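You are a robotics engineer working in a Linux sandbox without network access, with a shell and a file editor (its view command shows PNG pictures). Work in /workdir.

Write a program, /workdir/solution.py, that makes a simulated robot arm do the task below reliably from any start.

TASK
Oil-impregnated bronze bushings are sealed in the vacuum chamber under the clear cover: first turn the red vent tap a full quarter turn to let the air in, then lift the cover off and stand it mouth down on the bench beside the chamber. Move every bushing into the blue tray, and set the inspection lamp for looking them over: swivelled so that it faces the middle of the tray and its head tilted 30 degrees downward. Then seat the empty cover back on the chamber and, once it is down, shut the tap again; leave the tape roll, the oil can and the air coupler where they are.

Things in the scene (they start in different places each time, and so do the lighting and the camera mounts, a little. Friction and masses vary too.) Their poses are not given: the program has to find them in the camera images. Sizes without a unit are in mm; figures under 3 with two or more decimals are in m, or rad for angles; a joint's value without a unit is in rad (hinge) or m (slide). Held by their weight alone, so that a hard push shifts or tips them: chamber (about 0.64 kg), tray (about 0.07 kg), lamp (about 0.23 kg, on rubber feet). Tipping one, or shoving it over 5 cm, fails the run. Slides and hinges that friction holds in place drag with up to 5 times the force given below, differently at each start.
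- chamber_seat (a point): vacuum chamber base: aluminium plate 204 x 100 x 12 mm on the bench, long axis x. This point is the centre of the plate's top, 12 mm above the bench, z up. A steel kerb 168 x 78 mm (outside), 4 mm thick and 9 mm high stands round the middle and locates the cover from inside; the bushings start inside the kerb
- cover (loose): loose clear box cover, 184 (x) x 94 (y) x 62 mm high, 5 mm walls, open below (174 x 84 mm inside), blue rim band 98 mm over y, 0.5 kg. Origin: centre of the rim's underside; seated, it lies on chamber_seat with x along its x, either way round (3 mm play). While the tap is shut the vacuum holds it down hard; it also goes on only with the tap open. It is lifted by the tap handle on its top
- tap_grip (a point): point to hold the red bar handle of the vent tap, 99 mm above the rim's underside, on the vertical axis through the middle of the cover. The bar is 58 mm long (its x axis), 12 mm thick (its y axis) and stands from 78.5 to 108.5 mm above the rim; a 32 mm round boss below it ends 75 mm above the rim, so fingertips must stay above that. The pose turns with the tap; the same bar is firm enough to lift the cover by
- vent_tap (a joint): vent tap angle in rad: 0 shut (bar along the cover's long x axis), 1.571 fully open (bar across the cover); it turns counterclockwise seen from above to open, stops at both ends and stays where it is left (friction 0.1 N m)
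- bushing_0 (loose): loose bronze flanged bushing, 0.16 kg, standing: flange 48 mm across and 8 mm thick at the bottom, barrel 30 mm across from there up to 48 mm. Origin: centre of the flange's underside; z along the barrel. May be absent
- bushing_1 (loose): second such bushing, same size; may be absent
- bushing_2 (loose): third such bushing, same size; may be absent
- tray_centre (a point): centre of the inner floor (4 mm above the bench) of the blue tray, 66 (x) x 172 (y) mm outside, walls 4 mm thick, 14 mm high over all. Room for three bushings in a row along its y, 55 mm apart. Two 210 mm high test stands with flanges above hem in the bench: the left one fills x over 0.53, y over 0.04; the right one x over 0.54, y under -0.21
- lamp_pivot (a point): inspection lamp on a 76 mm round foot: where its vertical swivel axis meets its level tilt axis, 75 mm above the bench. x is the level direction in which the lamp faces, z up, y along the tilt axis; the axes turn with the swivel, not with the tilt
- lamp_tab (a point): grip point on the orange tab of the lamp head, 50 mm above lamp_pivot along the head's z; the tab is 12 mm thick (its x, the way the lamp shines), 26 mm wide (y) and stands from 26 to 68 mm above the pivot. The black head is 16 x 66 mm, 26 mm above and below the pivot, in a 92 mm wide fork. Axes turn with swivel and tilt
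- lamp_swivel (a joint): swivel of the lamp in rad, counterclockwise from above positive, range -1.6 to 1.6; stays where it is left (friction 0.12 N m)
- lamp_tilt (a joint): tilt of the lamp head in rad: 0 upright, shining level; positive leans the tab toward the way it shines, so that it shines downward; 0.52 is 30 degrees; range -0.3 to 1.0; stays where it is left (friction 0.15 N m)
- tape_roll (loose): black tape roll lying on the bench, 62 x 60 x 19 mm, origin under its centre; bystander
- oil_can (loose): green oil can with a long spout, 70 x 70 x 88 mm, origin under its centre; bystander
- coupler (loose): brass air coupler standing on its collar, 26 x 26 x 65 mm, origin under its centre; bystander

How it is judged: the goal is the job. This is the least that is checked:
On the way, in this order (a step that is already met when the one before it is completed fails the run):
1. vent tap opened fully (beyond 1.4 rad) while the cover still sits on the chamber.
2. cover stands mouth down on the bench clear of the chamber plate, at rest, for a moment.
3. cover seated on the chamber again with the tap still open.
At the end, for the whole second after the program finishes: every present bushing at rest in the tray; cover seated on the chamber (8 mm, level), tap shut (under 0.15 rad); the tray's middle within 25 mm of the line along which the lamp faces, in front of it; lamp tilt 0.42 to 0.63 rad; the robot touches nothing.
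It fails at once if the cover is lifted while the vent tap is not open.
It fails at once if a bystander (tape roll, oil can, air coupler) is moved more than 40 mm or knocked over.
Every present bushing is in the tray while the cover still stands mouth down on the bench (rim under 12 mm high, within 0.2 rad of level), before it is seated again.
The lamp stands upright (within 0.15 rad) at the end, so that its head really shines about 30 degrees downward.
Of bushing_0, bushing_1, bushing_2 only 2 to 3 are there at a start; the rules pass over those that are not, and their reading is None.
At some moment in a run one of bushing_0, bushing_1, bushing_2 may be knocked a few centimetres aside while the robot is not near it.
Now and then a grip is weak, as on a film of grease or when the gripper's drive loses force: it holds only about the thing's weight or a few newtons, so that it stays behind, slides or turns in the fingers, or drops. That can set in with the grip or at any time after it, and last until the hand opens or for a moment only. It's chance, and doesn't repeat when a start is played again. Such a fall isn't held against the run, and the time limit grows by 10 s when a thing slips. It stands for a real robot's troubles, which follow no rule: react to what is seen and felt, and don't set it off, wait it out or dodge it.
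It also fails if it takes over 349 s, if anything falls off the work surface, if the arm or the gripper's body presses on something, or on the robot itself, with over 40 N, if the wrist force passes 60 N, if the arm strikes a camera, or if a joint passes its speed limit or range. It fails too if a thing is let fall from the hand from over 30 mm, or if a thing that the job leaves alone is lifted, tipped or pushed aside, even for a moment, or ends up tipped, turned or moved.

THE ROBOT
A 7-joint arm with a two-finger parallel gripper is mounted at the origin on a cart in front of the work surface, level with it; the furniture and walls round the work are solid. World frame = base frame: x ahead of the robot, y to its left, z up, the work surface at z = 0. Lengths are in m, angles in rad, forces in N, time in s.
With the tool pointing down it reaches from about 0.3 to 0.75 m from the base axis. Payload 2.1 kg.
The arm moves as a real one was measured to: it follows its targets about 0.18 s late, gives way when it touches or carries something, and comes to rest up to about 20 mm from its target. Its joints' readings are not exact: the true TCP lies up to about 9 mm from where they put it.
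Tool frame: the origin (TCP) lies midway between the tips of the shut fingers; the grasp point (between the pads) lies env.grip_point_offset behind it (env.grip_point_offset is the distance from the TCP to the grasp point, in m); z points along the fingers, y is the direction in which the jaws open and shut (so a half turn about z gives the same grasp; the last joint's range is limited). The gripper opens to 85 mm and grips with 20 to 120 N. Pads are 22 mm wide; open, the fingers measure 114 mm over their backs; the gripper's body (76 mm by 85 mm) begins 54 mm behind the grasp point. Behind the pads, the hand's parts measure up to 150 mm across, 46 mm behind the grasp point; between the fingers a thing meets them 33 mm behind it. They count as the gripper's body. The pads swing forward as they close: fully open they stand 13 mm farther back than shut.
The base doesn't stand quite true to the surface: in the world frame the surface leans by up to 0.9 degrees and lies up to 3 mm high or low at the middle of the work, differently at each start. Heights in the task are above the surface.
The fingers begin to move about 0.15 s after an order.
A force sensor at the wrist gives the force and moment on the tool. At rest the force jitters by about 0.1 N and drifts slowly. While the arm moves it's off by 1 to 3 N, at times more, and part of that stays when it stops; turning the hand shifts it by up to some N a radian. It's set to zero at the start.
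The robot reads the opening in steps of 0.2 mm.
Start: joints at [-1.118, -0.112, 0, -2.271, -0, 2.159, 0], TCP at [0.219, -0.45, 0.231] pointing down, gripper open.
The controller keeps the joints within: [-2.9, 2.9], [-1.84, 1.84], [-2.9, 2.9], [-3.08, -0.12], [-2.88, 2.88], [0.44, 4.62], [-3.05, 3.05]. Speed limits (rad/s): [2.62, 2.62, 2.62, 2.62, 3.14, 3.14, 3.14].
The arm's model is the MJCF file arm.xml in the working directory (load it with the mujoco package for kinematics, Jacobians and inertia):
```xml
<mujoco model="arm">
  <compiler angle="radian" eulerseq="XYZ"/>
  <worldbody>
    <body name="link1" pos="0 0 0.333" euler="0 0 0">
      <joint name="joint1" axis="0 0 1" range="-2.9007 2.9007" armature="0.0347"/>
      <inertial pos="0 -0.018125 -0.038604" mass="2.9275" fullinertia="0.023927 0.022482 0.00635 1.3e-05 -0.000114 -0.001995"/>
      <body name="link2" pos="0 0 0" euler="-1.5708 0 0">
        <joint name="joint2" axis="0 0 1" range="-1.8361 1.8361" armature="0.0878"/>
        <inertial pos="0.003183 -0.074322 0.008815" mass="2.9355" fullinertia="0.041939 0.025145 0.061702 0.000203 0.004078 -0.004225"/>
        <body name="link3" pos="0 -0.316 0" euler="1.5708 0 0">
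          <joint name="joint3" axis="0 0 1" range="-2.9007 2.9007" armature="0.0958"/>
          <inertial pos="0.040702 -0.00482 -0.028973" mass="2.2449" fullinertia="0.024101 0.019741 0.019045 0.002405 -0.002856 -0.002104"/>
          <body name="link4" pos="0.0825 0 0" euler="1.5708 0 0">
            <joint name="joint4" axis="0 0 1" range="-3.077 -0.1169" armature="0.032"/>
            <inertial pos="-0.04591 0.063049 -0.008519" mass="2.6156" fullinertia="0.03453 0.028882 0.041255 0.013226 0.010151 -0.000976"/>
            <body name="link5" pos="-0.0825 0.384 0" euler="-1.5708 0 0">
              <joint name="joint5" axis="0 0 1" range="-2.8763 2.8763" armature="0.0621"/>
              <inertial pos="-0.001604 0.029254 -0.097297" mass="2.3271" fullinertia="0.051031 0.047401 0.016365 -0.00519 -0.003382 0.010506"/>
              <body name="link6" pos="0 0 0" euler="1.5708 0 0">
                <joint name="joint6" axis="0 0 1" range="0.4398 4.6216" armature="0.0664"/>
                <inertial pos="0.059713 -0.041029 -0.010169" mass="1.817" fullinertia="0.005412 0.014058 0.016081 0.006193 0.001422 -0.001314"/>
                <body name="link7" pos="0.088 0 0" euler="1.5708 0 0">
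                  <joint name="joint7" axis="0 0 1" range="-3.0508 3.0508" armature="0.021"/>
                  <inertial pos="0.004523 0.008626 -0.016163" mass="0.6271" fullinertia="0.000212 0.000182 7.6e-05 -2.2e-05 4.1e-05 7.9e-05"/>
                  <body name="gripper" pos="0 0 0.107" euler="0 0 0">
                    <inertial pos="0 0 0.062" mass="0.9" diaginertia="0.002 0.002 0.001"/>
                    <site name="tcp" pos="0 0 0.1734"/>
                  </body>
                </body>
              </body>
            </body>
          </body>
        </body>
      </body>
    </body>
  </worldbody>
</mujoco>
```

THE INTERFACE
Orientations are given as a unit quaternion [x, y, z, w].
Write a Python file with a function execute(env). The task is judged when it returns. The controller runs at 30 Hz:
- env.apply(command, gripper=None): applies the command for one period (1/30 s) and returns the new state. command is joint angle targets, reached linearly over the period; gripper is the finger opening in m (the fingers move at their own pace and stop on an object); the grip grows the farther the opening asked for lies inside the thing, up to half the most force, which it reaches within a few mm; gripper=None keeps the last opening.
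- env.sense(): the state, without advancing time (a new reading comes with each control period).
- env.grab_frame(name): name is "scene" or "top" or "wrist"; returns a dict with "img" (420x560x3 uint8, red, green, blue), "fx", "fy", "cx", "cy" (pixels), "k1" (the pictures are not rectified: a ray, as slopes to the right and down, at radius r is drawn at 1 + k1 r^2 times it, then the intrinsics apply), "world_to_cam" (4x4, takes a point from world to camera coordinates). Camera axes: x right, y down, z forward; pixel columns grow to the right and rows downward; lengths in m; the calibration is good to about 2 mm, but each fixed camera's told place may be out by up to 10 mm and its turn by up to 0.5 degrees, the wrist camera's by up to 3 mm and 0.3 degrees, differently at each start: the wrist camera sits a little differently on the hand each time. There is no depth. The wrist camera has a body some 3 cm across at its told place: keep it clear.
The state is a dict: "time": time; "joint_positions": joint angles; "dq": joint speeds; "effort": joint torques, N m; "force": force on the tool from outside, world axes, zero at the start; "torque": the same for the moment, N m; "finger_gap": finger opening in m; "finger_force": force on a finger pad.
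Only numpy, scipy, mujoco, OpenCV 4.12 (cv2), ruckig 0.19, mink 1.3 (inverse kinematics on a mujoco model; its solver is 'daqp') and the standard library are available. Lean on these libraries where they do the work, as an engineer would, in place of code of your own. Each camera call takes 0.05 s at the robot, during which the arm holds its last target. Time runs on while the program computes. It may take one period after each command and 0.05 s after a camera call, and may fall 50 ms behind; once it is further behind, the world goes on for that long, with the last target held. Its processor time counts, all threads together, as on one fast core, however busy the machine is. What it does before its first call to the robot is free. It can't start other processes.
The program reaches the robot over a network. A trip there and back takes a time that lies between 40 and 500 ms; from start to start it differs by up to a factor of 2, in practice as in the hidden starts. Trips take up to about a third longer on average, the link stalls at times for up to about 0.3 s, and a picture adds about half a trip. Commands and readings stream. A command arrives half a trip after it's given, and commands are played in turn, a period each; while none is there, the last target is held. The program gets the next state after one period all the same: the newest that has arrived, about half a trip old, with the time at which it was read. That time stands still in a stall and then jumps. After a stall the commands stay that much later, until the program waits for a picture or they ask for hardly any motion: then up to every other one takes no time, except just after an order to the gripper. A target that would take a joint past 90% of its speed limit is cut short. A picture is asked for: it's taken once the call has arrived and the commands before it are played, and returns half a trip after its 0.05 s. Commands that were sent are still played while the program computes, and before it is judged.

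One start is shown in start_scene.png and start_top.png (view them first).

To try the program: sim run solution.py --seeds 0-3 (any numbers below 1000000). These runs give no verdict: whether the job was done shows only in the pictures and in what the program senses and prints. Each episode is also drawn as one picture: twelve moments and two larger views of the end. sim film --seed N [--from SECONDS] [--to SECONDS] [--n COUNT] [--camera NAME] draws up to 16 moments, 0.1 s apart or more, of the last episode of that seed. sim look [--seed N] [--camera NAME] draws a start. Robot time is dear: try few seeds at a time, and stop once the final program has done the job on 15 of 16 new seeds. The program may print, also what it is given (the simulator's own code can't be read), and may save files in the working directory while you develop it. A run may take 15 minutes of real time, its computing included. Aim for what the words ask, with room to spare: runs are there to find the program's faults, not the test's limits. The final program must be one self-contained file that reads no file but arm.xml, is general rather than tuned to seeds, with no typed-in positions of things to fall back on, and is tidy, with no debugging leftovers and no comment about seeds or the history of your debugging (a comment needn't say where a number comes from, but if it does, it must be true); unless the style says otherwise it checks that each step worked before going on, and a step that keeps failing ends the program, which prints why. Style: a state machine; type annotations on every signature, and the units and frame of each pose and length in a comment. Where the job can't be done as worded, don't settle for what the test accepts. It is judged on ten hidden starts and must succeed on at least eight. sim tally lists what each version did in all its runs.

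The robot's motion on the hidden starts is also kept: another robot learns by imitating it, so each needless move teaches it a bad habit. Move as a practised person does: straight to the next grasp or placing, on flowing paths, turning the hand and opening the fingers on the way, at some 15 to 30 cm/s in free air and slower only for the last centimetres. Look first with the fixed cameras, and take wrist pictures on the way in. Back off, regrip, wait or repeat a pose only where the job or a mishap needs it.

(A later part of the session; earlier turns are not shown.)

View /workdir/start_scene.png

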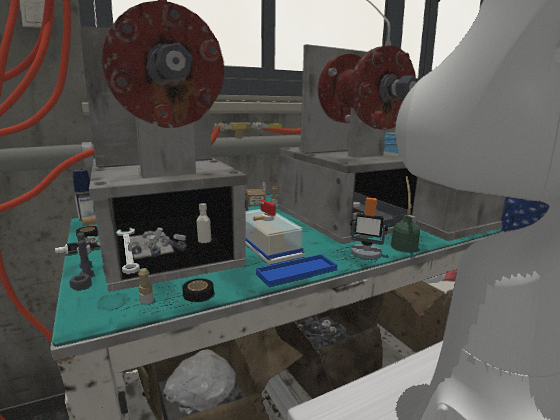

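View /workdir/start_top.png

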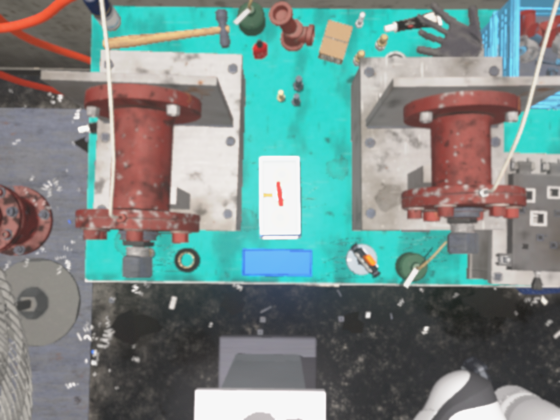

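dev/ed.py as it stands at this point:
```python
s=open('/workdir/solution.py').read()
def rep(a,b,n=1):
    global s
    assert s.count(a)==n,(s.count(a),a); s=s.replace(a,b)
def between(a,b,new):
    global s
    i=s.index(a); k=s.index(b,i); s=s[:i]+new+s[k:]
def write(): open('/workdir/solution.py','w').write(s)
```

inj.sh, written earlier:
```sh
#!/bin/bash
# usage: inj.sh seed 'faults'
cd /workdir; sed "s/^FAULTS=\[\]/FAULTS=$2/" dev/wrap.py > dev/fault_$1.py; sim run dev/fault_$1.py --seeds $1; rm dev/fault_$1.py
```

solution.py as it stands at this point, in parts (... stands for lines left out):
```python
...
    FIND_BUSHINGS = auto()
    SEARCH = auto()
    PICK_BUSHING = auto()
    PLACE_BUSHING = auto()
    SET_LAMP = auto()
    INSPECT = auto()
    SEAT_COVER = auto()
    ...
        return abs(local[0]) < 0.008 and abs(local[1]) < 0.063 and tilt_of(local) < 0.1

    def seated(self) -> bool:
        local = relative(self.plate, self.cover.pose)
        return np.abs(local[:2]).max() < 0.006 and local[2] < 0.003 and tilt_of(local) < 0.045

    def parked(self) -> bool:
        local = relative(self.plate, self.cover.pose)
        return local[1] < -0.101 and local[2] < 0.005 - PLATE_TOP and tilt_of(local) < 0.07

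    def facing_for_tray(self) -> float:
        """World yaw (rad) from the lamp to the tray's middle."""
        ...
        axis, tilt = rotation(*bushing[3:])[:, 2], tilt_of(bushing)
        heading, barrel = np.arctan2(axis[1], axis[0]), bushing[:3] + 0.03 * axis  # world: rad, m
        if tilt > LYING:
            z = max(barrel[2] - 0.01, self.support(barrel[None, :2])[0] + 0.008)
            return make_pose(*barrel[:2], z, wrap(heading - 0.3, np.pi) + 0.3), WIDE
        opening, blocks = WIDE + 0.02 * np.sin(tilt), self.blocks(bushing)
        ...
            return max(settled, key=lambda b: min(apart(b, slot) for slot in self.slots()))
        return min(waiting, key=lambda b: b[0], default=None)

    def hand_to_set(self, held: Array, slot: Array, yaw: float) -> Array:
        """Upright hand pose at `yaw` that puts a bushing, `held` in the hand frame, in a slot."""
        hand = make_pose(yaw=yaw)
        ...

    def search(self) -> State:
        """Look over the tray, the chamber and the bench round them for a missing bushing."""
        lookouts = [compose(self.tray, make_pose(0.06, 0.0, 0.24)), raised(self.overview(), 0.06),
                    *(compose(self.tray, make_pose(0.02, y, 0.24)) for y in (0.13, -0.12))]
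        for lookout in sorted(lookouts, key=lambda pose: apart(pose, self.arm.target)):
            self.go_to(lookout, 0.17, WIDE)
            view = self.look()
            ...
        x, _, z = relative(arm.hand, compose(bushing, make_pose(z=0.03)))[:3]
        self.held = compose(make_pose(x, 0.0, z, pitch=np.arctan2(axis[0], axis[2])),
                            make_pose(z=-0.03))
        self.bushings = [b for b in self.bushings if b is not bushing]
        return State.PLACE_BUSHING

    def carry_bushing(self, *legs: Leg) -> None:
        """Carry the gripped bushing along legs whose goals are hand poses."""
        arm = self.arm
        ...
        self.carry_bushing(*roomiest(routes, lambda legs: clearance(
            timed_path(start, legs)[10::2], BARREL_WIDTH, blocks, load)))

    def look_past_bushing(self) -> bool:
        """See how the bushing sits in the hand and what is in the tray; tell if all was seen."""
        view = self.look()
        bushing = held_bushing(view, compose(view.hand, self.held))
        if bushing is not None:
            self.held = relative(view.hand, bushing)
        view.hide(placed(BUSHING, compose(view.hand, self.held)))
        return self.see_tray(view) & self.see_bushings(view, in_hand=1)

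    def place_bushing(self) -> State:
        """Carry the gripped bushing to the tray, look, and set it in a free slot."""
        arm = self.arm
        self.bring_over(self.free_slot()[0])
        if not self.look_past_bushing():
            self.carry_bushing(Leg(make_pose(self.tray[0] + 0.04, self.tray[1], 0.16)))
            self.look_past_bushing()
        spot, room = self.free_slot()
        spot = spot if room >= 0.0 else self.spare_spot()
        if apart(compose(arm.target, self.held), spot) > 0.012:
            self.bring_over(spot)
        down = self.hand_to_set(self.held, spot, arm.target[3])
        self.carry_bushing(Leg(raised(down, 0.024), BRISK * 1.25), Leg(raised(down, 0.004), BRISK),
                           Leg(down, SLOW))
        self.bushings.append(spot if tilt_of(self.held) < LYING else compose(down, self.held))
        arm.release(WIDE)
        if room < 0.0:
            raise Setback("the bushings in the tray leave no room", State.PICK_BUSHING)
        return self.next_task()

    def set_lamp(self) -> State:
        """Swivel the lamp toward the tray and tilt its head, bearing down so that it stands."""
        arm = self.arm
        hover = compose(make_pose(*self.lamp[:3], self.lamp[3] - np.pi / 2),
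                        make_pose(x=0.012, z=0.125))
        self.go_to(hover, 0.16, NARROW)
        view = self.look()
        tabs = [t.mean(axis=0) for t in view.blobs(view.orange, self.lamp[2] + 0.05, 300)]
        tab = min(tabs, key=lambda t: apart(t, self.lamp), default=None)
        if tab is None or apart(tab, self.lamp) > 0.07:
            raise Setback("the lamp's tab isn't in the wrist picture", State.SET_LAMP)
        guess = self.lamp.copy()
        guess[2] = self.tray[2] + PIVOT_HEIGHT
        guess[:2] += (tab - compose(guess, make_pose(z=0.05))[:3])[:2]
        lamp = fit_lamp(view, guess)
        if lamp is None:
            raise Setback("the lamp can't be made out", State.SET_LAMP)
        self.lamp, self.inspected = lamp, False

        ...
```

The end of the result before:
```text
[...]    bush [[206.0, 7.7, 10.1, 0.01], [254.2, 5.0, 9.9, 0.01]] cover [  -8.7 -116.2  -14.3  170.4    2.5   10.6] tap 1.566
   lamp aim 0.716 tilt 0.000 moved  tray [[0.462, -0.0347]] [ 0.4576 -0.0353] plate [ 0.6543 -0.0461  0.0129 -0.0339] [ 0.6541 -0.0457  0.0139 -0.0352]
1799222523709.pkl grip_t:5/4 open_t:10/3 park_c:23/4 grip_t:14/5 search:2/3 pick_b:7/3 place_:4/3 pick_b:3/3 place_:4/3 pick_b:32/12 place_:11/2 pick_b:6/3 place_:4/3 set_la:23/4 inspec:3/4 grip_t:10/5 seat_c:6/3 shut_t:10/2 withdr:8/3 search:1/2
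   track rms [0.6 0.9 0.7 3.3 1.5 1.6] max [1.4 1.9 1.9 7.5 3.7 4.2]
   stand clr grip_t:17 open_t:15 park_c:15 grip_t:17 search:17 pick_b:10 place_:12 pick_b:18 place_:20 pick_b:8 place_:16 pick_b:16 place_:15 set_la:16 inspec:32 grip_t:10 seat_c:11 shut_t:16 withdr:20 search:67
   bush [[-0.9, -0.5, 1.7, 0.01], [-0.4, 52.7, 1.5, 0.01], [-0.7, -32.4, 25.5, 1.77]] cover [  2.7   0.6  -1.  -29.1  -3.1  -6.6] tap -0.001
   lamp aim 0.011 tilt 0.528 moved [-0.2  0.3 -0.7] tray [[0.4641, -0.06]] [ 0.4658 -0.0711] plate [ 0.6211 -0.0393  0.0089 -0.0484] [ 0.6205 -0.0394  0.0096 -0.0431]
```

```bash
cd /workdir/dev; python show.py 2494162 | head -16; cp ../pics/a.png ../pics/a1.png;  cp ../pics/p.png ../pics/p1.png; python show.py 2523709; cd ..; sim film --seed 10 --from 9 --to 28 --n 12
```

View /workdir/pics/a1.png

View /workdir/pics/a.png

```text
  0.0    0 survey |   0.0    0 grip_tap |   5.7  142 open_tap |   7.9  193 park_cover |  10.0  255 grip_tap |  11.7  296 search |  14.1  351 pick_bushing |  16.2  412 place_bushing |  18.6  472 pick_bushing |  19.8  496 search |  27.3  674 search |  33.1  804 search |  39.2  934 search |  45.1 1070 search | 
  4.1 grip_tap       [ 0.665 -0.055  0.18   0.096  0.143  0.005] err [ 0.7 -2.4 -1.8  1.8 -0.5  5.2] F [ 0.1 -0.1 -0.4] gap 28.1
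  7.9 open_tap       [ 0.655 -0.047  0.101  1.561  0.164 -0.001] err [ 0.7 -0.   0.4 -0.5 -5.   0.8] F [ 0.8 -0.7  8.5] gap 10.7
 11.7 grip_tap       [ 0.651 -0.042  0.213  1.572  0.16  -0.001] err [ 0.3 -0.5  0.1 -0.8  1.3 -0.6] F [ 0.3 -0.4  0. ] gap 28.1
 14.1 search         [ 0.669 -0.058  0.239  0.561 -0.001  0.002] err [ 0.5  0.3  0.4 -3.4 -1.3  1.8] F [ 0.1 -0.3  0.1] gap 44.0
 18.0 place_bushing  [ 0.463 -0.086  0.08   0.601 -0.003 -0.001] err [ 1.   0.8  1.5  0.5 -3.4 -0.9] F [ 0.  -0.7 -0.1] gap 23.2
 19.8 pick_bushing   [ 0.479 -0.082  0.119  0.6   -0.    -0.   ] err [ 0.3 -0.3  0.1 -0.3 -0.2 -0.3] F [-0.  -0.6 -0.2] gap 44.0
 21.4 search         [ 0.518 -0.041  0.241 -0.101 -0.     0.001] err [ 0.2 -0.5 -0.2 -8.4 -0.1  0.7] F [-0.2 -0.5 -0.3] gap 44.0
 22.9 search         [ 0.466 -0.155  0.241 -0.091  0.     0.002] err [-0.   1.1 -0.2  1.7  0.   1.9] F [-0.2 -0.4 -0.2] gap 44.0
 24.9 search         [ 0.485  0.087  0.241 -0.102  0.01  -0.001] err [-4.6 -6.  -0.5 -8.8 10.5 -1.1] F [-10.1  -5.4   0.5] gap 44.0
 27.3 search         [ 0.669 -0.058  0.239  0.568 -0.001  0.001] err [ 0.3  0.   0.5  3.5 -1.   1.2] F [ 0.1 -0.2  0.1] gap 44.0
 27.9 search         [ 0.669 -0.058  0.239  0.569  0.     0.001] err [ 0.3  0.3 -0.1  4.   0.3  1.1] F [-0.  -0.4 -0.1] gap 44.0
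 29.5 search         [ 0.517 -0.039  0.242 -0.099  0.001  0.003] err [-0.1  0.9 -0.8 -5.3  0.8  3.1] F [-0.3 -0.3 -0. ] gap 44.0
 31.0 search         [ 0.466 -0.155  0.242 -0.092  0.     0.002] err [-0.2  0.8 -0.2  1.7  0.   1.7] F [-0.1 -0.1  0.2] gap 44.0
 33.1 search         [ 0.485  0.087  0.242 -0.103  0.01  -0.001] err [-4.6 -5.9 -0.4 -8.8 10.5 -1. ] F [-10.4  -5.5   0.6] gap 44.0
 34.0 search         [ 0.485  0.087  0.242 -0.103  0.01  -0.001] err [-5.3 -5.5 -0.8 -8.1 10.4 -1.1] F [-10.5  -6.    0.8] gap 44.0
  0.0    0 survey |   0.0    0 grip_tap |   5.3  132 open_tap |   7.5  186 park_cover |   9.8  256 grip_tap |  11.6  299 search |  13.3  337 pick_bushing |  15.4  398 place_bushing |  18.5  473 pick_bushing |  22.1  566 place_bushing |  26.4  678 pick_bushing |  30.3  776 place_bushing |  34.0  877 pick_bushing |  37.7  979 place_bushing |  41.3 1067 set_lamp |  47.3 1237 inspect |  49.2 1281 grip_tap |  52.9 1372 seat_cover |  56.2 1446 shut_tap |  58.3 1500 withdraw |  60.3 1550 search | 
  3.7 grip_tap       [ 0.62  -0.053  0.182  0.013  0.136 -0.004] err [ 1.6  1.2  0.2  1.6  0.3 -4.4] F [-0.1  0.3 -0. ] gap 28.1
  7.5 open_tap       [ 0.62  -0.04   0.096  1.55   0.13  -0.006] err [-0.1  1.3 -0.7  3.   1.9  0.9] F [0.2 1.2 7.8] gap 10.8
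 11.6 grip_tap       [ 0.616 -0.042  0.209  1.553  0.135 -0.001] err [ 0.3 -0.5  0.3 -1.1  2.3 -0.6] F [ 0.1 -0.1 -0.1] gap 28.1
 13.3 search         [ 0.635 -0.052  0.235  0.542  0.    -0.   ] err [ 0.6  0.2  0.4 -8.8  0.2 -0.1] F [-0.2  0.   0.2] gap 44.0
 17.3 place_bushing  [ 0.465 -0.112  0.075  0.601 -0.001  0.001] err [-0.   0.5  0.2  1.1 -1.1  0.7] F [-0.1  0.   0.4] gap 33.9
 20.6 pick_bushing   [ 0.628 -0.042  0.114  0.599 -0.001  0.001] err [ 0.7  0.1 -0.2 -0.7 -1.4  1.2] F [-0.  -0.2  0.2] gap 44.0
 24.0 place_bushing  [ 0.464 -0.058  0.074  0.903  0.001  0.001] err [-1.   0.6 -0.9  2.7  0.7  1.5] F [ 0.1 -0.  -1.9] gap 28.5
 28.1 pick_bushing   [ 0.479 -0.149  0.114  0.596 -0.001  0.001] err [ 0.1 -0.5 -0.2 -3.7 -1.4  0.8] F [-0.   0.   0.4] gap 44.0
 31.8 place_bushing  [ 0.466 -0.132  0.074  1.607 -0.002  0.001] err [-1.2  1.5 -1.2  0.7 -2.3  1. ] F [ 0.2 -0.  -1.8] gap 27.6
 36.2 pick_bushing   [ 0.683 -0.042  0.114  0.594 -0.001  0.002] err [ 0.8  0.5 -0.2 -5.6 -1.4  2.2] F [-0.1 -0.4  0.1] gap 44.0
 39.8 place_bushing  [ 0.463 -0.017  0.074  0.801 -0.     0.001] err [-0.5  0.7 -0.2  1.3 -0.4  0.7] F [-0.   0.1 -1.2] gap 28.5
 43.7 set_lamp       [ 0.478 -0.226  0.196  0.627  0.001 -0.001] err [ 0.  -0.2  0.  -0.4  0.8 -0.7] F [-0.2 -0.4  0.2] gap 28.1
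 49.2 inspect        [ 0.511 -0.134  0.216  0.254 -0.003  0.006] err [-0.1 -1.5  0.7  3.8 -2.7  6.4] F [ 0.1 -0.   0.3] gap 28.1
 51.2 grip_tap       [ 0.607 -0.098  0.18   1.533  0.131  0.001] err [ 0.1  0.1  0.1  7.2 -1.   1. ] F [-0.4  0.2  0.2] gap 28.1
 54.8 seat_cover     [ 0.621 -0.038  0.124  1.532  0.125 -0.001] err [ 0.1  1.8 -0.4  0.4 -4.  -0.1] F [ 0.2 -0.2 -4.8] gap 10.8
 56.2 seat_cover     [ 0.622 -0.039  0.096  1.531  0.125 -0.001] err [ 0.4  0.4 -0.1 -0.  -1.  -1.4] F [-1.4  0.1  2.4] gap 10.8
 58.3 shut_tap       [ 0.622 -0.04   0.096 -0.074  0.125 -0.004] err [ 0.3  0.1 -0.1 -0.7 -0.4 -2. ] F [-0.4 -0.1  8.1] gap 10.8
 60.3 withdraw       [ 0.556 -0.054  0.259  0.001  0.002 -0.   ] err [ 0.2  1.  -1.4  1.2  1.6 -0.4] F [-0.1  0.4  0.3] gap 28.1
 61.6 search         [ 0.525 -0.069  0.236  0.037  0.     0.002] err [-0.6 -0.3 -0.8  0.8  0.5  2.4] F [-0.2  0.2  0.5] gap 44.0
picture: /workdir/pics/part_5_10.png
```

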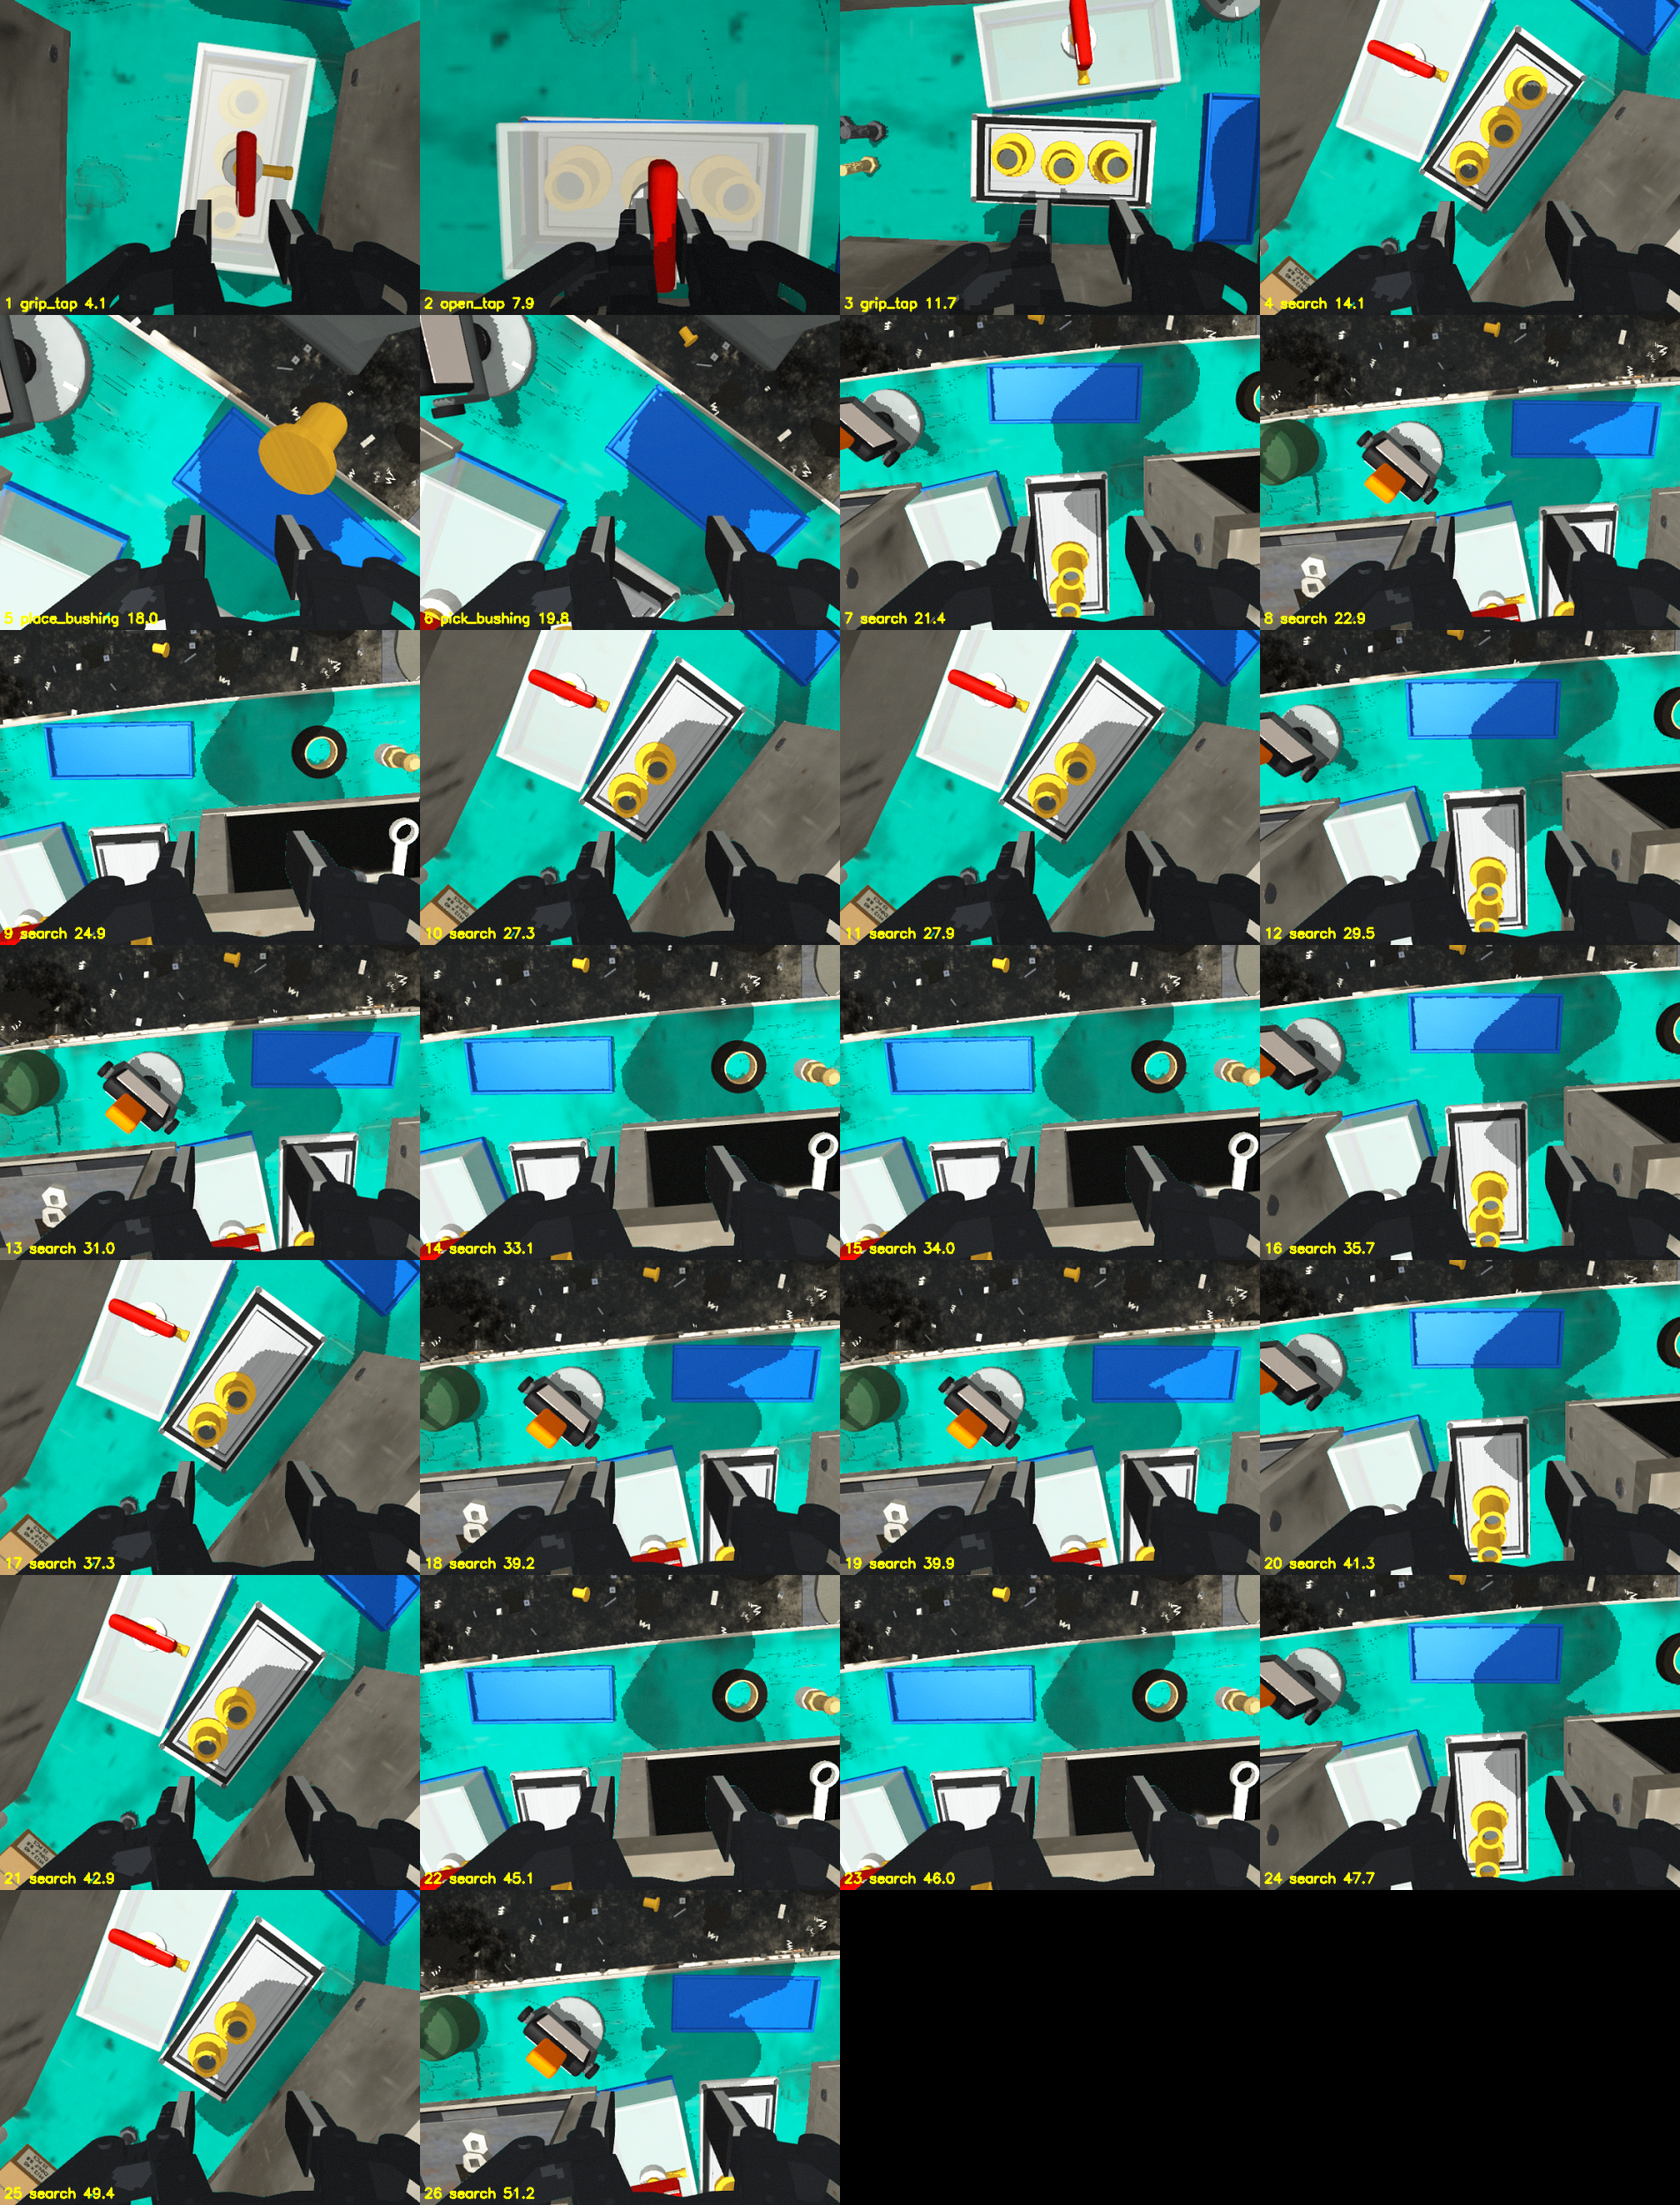

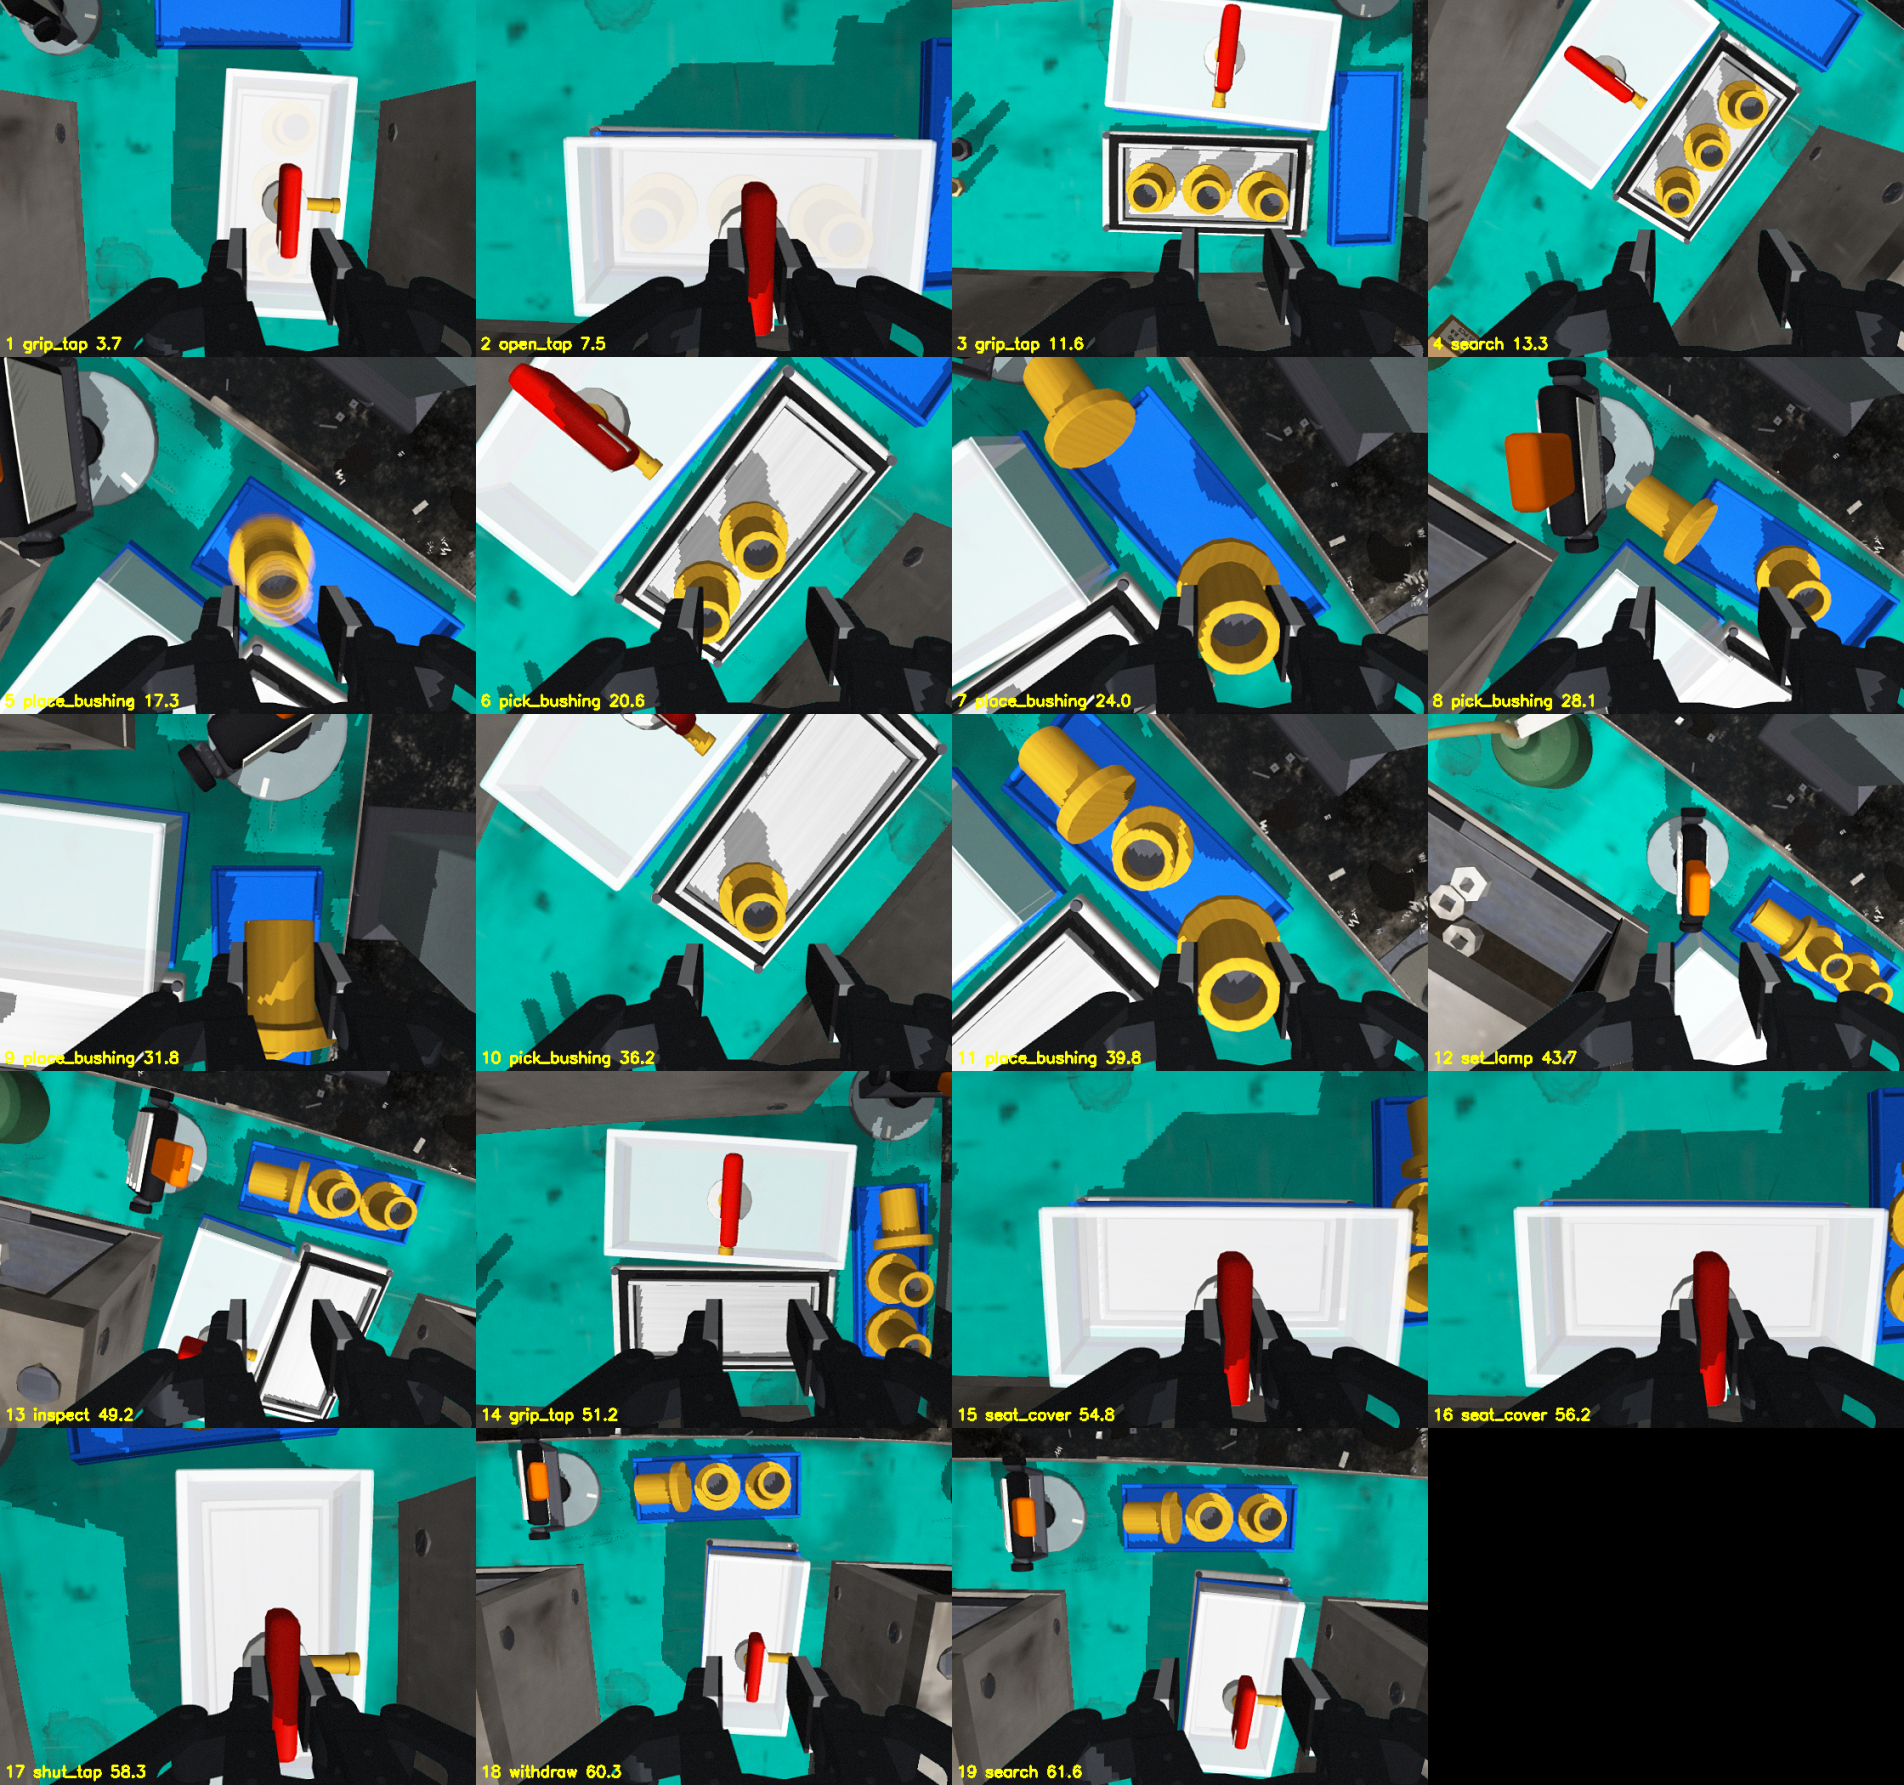

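```bash
cd /workdir/dev; cat > edit11.py <<'E'
from ed import *
rep('''        local = relative(self.plate, self.cover.pose)
        return local[1] < -0.101 and local[2] < 0.005 - PLATE_TOP and tilt_of(local) < 0.07
''','''        local = relative(self.plate, self.cover.pose)
        clear = np.vstack(placed(COVER, local))[:, 1].max() < -0.054
        return clear and local[2] < 0.005 - PLATE_TOP and tilt_of(local) < 0.07
''')
rep('''        lookouts = [compose(self.tray, make_pose(0.06, 0.0, 0.24)), raised(self.overview(), 0.06),
                    *(compose(self.tray, make_pose(0.02, y, 0.24)) for y in (0.13, -0.12))]
''','''        lookouts = [raised(self.overview(), 0.06),
                    make_pose(self.tray[0] + 0.06, self.plate[1] - 0.01, 0.24),
                    make_pose(self.tray[0] + 0.02, self.plate[1] - 0.09, 0.24)]
''')
rep("z = max(barrel[2] - 0.01, self.support(barrel[None, :2])[0] + 0.008)","z = max(barrel[2] - 0.005, self.support(barrel[None, :2])[0] + 0.012)")
between('''    def hand_to_set(''','''    def lane(''','''    def hand_to_set(self, spot: Array) -> Array:
        """Upright hand pose, with room round it, that puts the held bushing down at `spot`."""
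        def hand_at(yaw: float) -> Array:
            bushing = compose(make_pose(yaw=yaw), self.held)
            middle = compose(bushing, make_pose(z=0.022 if lying else 0.0))
            return make_pose(*(spot[:3] - [*middle[:2], lowest(BUSHING, bushing)]), yaw)

        lying, blocks = tilt_of(self.held) > LYING, self.blocks()
        yaws = self.tray[3] + np.array([0, np.pi / 2]) if lying else self.yaws_near(BUSHING_YAW)
        return roomiest([hand_at(yaw) for yaw in yaws], lambda hand: clearance([hand], WIDE, blocks))

''')
between('''    def carry_bushing(''','''    def look_past_bushing(''','''    def carry_bushing(self, *routes: list[Leg]) -> None:
        """Carry the gripped bushing along the first clear route; its goals are hand poses."""
        arm, blocks, load = self.arm, self.blocks(), placed(BUSHING[:1], self.held)
        legs = roomiest(routes, lambda legs: clearance(timed_path(arm.target, legs)[8::2],
                                                       BARREL_WIDTH, blocks, load))
        arm.push, arm.push_point = BUSHING_WEIGHT * UP, np.zeros(3)
        arm.travel(*legs, watch=lambda: arm.gap < BARREL_WIDTH - 0.005)
        self.check_bushing_is_held()

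    def check_bushing_is_held(self) -> None:
        arm = self.arm
        if arm.gap < BARREL_WIDTH - 0.005:
            x, y = arm.hand_at(arm.touched + JOINT_OFFSET)[:2]
            self.bushings.append(make_pose(x, y, self.support(np.array([[x, y]]))[0]))
            arm.release(WIDE)
            raise Setback("the bushing slipped from the fingers", self.next_task())

''')
between('''    def look_past_bushing(''','''    def set_lamp(''','''    def look_past_bushing(self) -> bool:
        """See how the bushing sits in the hand and what is in the tray; tell if all was seen."""
        view = self.look()
        self.check_bushing_is_held()
        bushing = held_bushing(view, compose(view.hand, self.held))
        if bushing is not None:
            self.held = relative(view.hand, bushing)
        view.hide(placed(BUSHING, compose(view.hand, self.held)))
        return self.see_tray(view) & self.see_bushings(view, in_hand=1)

    def lift_bushing(self) -> State:
        """Bring the gripped bushing to just short of the tray, and look into the tray."""
        start, down = self.arm.target, self.hand_to_set(self.free_slot()[0])
        share = np.clip(1 - 0.06 / max(start[0] - down[0], 0.06), 0, 1)  # of the way to the slot
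        routes = []
        for lift in (0.036, 0.062):  # m; the fingers clear a bushing that stays behind
            top = raised(start, lift)
            x, y, _, yaw = (top + share * (down - top))[:4]
            routes += [[Leg(top, BRISK * 1.5, 0.012), Leg(make_pose(x, side, top[2], yaw))]
                       for side in np.linspace(y, start[1], 3)]
        self.carry_bushing(*routes)
        if not self.look_past_bushing():
            lookout = make_pose(self.tray[0] + 0.06, self.plate[1] - 0.01, 0.13, BUSHING_YAW / 2)
            self.carry_bushing([Leg(raised(self.arm.target, 0.05)), Leg(lookout)])
            self.look_past_bushing()
        return State.PLACE_BUSHING

    def place_bushing(self) -> State:
        """Set the gripped bushing in a free slot, or aside if the tray must be put in order."""
        arm, (spot, room) = self.arm, self.free_slot()
        spot = spot if room >= 0.0 else self.spare_spot()
        start, down = arm.target, self.hand_to_set(spot)
        corner = make_pose(min(start[0], down[0] + 0.055), down[1], start[2], down[3])
        over = raised(down, max(start[2] - down[2], BUSHING_HEIGHT + 0.012))
        detours = [[], [Leg(corner)], [Leg(make_pose(down[0], *start[1:4]))],
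                   [Leg(raised(start, over[2] - start[2] + 0.001)), Leg(over, blend=0.012)]]
        descent = [Leg(raised(down, 0.03), blend=0.012), Leg(raised(down, 0.004), BRISK),
                   Leg(down, SLOW)]
        self.carry_bushing(*(detour + descent for detour in detours))
        self.bushings.append(spot if tilt_of(self.held) < LYING else compose(down, self.held))
        arm.release(WIDE)
        if room < 0.0:
            raise Setback("the bushings in the tray leave no room", self.next_task())
        return self.next_task()

''')
rep('''        self.bushings = [b for b in self.bushings if b is not bushing]
        return State.PLACE_BUSHING
''','''        self.bushings = [b for b in self.bushings if b is not bushing]
        return State.LIFT_BUSHING
''')
rep('''    PLACE_BUSHING = auto()
''','''    LIFT_BUSHING = auto()
    PLACE_BUSHING = auto()
''')
write()
E
python edit11.py; (./inj.sh 10 "[('park_cover',0,19,10,0.016),('lift_bushing',0,22,10,0.031)]" &  ./inj.sh 12 "[('park_cover',0,22,10,0.016),('lift_bushing',1,24,10,0.031)]"; wait) ; python rep.py 2
```

```text
seed 12: ran (29.42 s, 0.24 s of it while the program computed)
  peaks (forces smoothed over 0.04 s; joint_speed as a share of its limit): {'wrist_N': 9.62, 'joint_speed': 0.55}
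  printed:
    9.9 s, PARK_COVER: the cover slipped from the fingers
    14.0 s, GRIP_TAP: no firm grip on the tap's bar
    17.4 s, GRIP_TAP: no firm grip on the tap's bar
    21.0 s, GRIP_TAP: no firm grip on the tap's bar
    24.4 s, GRIP_TAP: no firm grip on the tap's bar
    27.9 s, GRIP_TAP: no firm grip on the tap's bar
    Giving up: GRIP_TAP failed 5 times.
    data/run_1799222687288.pkl shift [-0.      0.0007 -0.002 ]
seed 12 drawn, picture: /workdir/pics/film_43_12.png
1 run
seed 10: ran (61.08 s, 0.78 s of it while the program computed)
  peaks (forces smoothed over 0.04 s; joint_speed as a share of its limit): {'wrist_N': 21.35, 'joint_speed': 0.7}
  printed:
    9.8 s, PARK_COVER: the cover slipped from the fingers
    21.1 s, LIFT_BUSHING: the bushing slipped from the fingers
    Done: 3 bushings in the tray, lamp set, chamber shut.
    data/run_1799222757403.pkl shift [-0.0026  0.0025  0.001 ]
seed 10 drawn, picture: /workdir/pics/film_44_10.png
1 run
1799222687288.pkl grip_t:6/4 open_t:10/3 park_c:8/2 grip_t:2/4 grip_t:2/2 grip_t:2/3 grip_t:3/4 grip_t:3/2
   track rms [0.5 1.1 0.5 1.9 3.3 1.1] max [1.2 1.9 0.8 3.6 4.8 2. ]
   stand clr grip_t:5 open_t:9 park_c:16 grip_t:26 grip_t:20 grip_t:21 grip_t:29 grip_t:34
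   bush [] cover [   8.5 -115.2    8.    21.2   18.7   -1.7] tap 1.776
   lamp aim 0.879 tilt 0.000 moved  tray [] [ 0.469  -0.0389] plate [ 0.6257 -0.031   0.0132 -0.0327] [ 0.6232 -0.0367  0.0274 -0.0294]
1799222757403.pkl grip_t:9/3 open_t:10/3 park_c:8/3 grip_t:3/4 park_c:8/3 find_b:3/3 pick_b:2/3 lift_b:4/3 pick_b:18/6 lift_b:3/1 place_:3/3 pick_b:15/4 lift_b:5/3 place_:3/2 pick_b:6/3 lift_b:4/4 place_:3/3 set_la:23/4 inspec:2/4 grip_t:4/3 seat_c:8/3 shut_t:10/2 withdr:10/3
   track rms [0.6 0.7 0.9 4.  2.  2.4] max [1.3 1.4 2.6 8.5 5.  7.1]
   stand clr grip_t:23 open_t:13 park_c:13 grip_t:10 park_c:11 find_b:11 pick_b:38 lift_b:39 pick_b:47 lift_b:69 place_:70 pick_b:36 lift_b:36 place_:40 pick_b:31 lift_b:12 place_:-1 set_la:7 inspec:30 grip_t:9 seat_c:9 shut_t:18 withdr:28
   bush [[-0.6, -53.8, 2.0, 0.03], [-1.2, 54.2, 2.0, 0.01], [-0.7, -0.7, 2.2, 0.05]] cover [ -1.5  -0.7   0.6 -37.7  18.5  -7.2] tap -0.003
   lamp aim -0.000 tilt 0.539 moved [ 0.3 -2.8  1.3] tray [[0.4628, -0.0356]] [ 0.4629 -0.0358] plate [ 0.6543 -0.0461  0.0129 -0.0339] [ 0.6547 -0.0464  0.0137 -0.0397]
```

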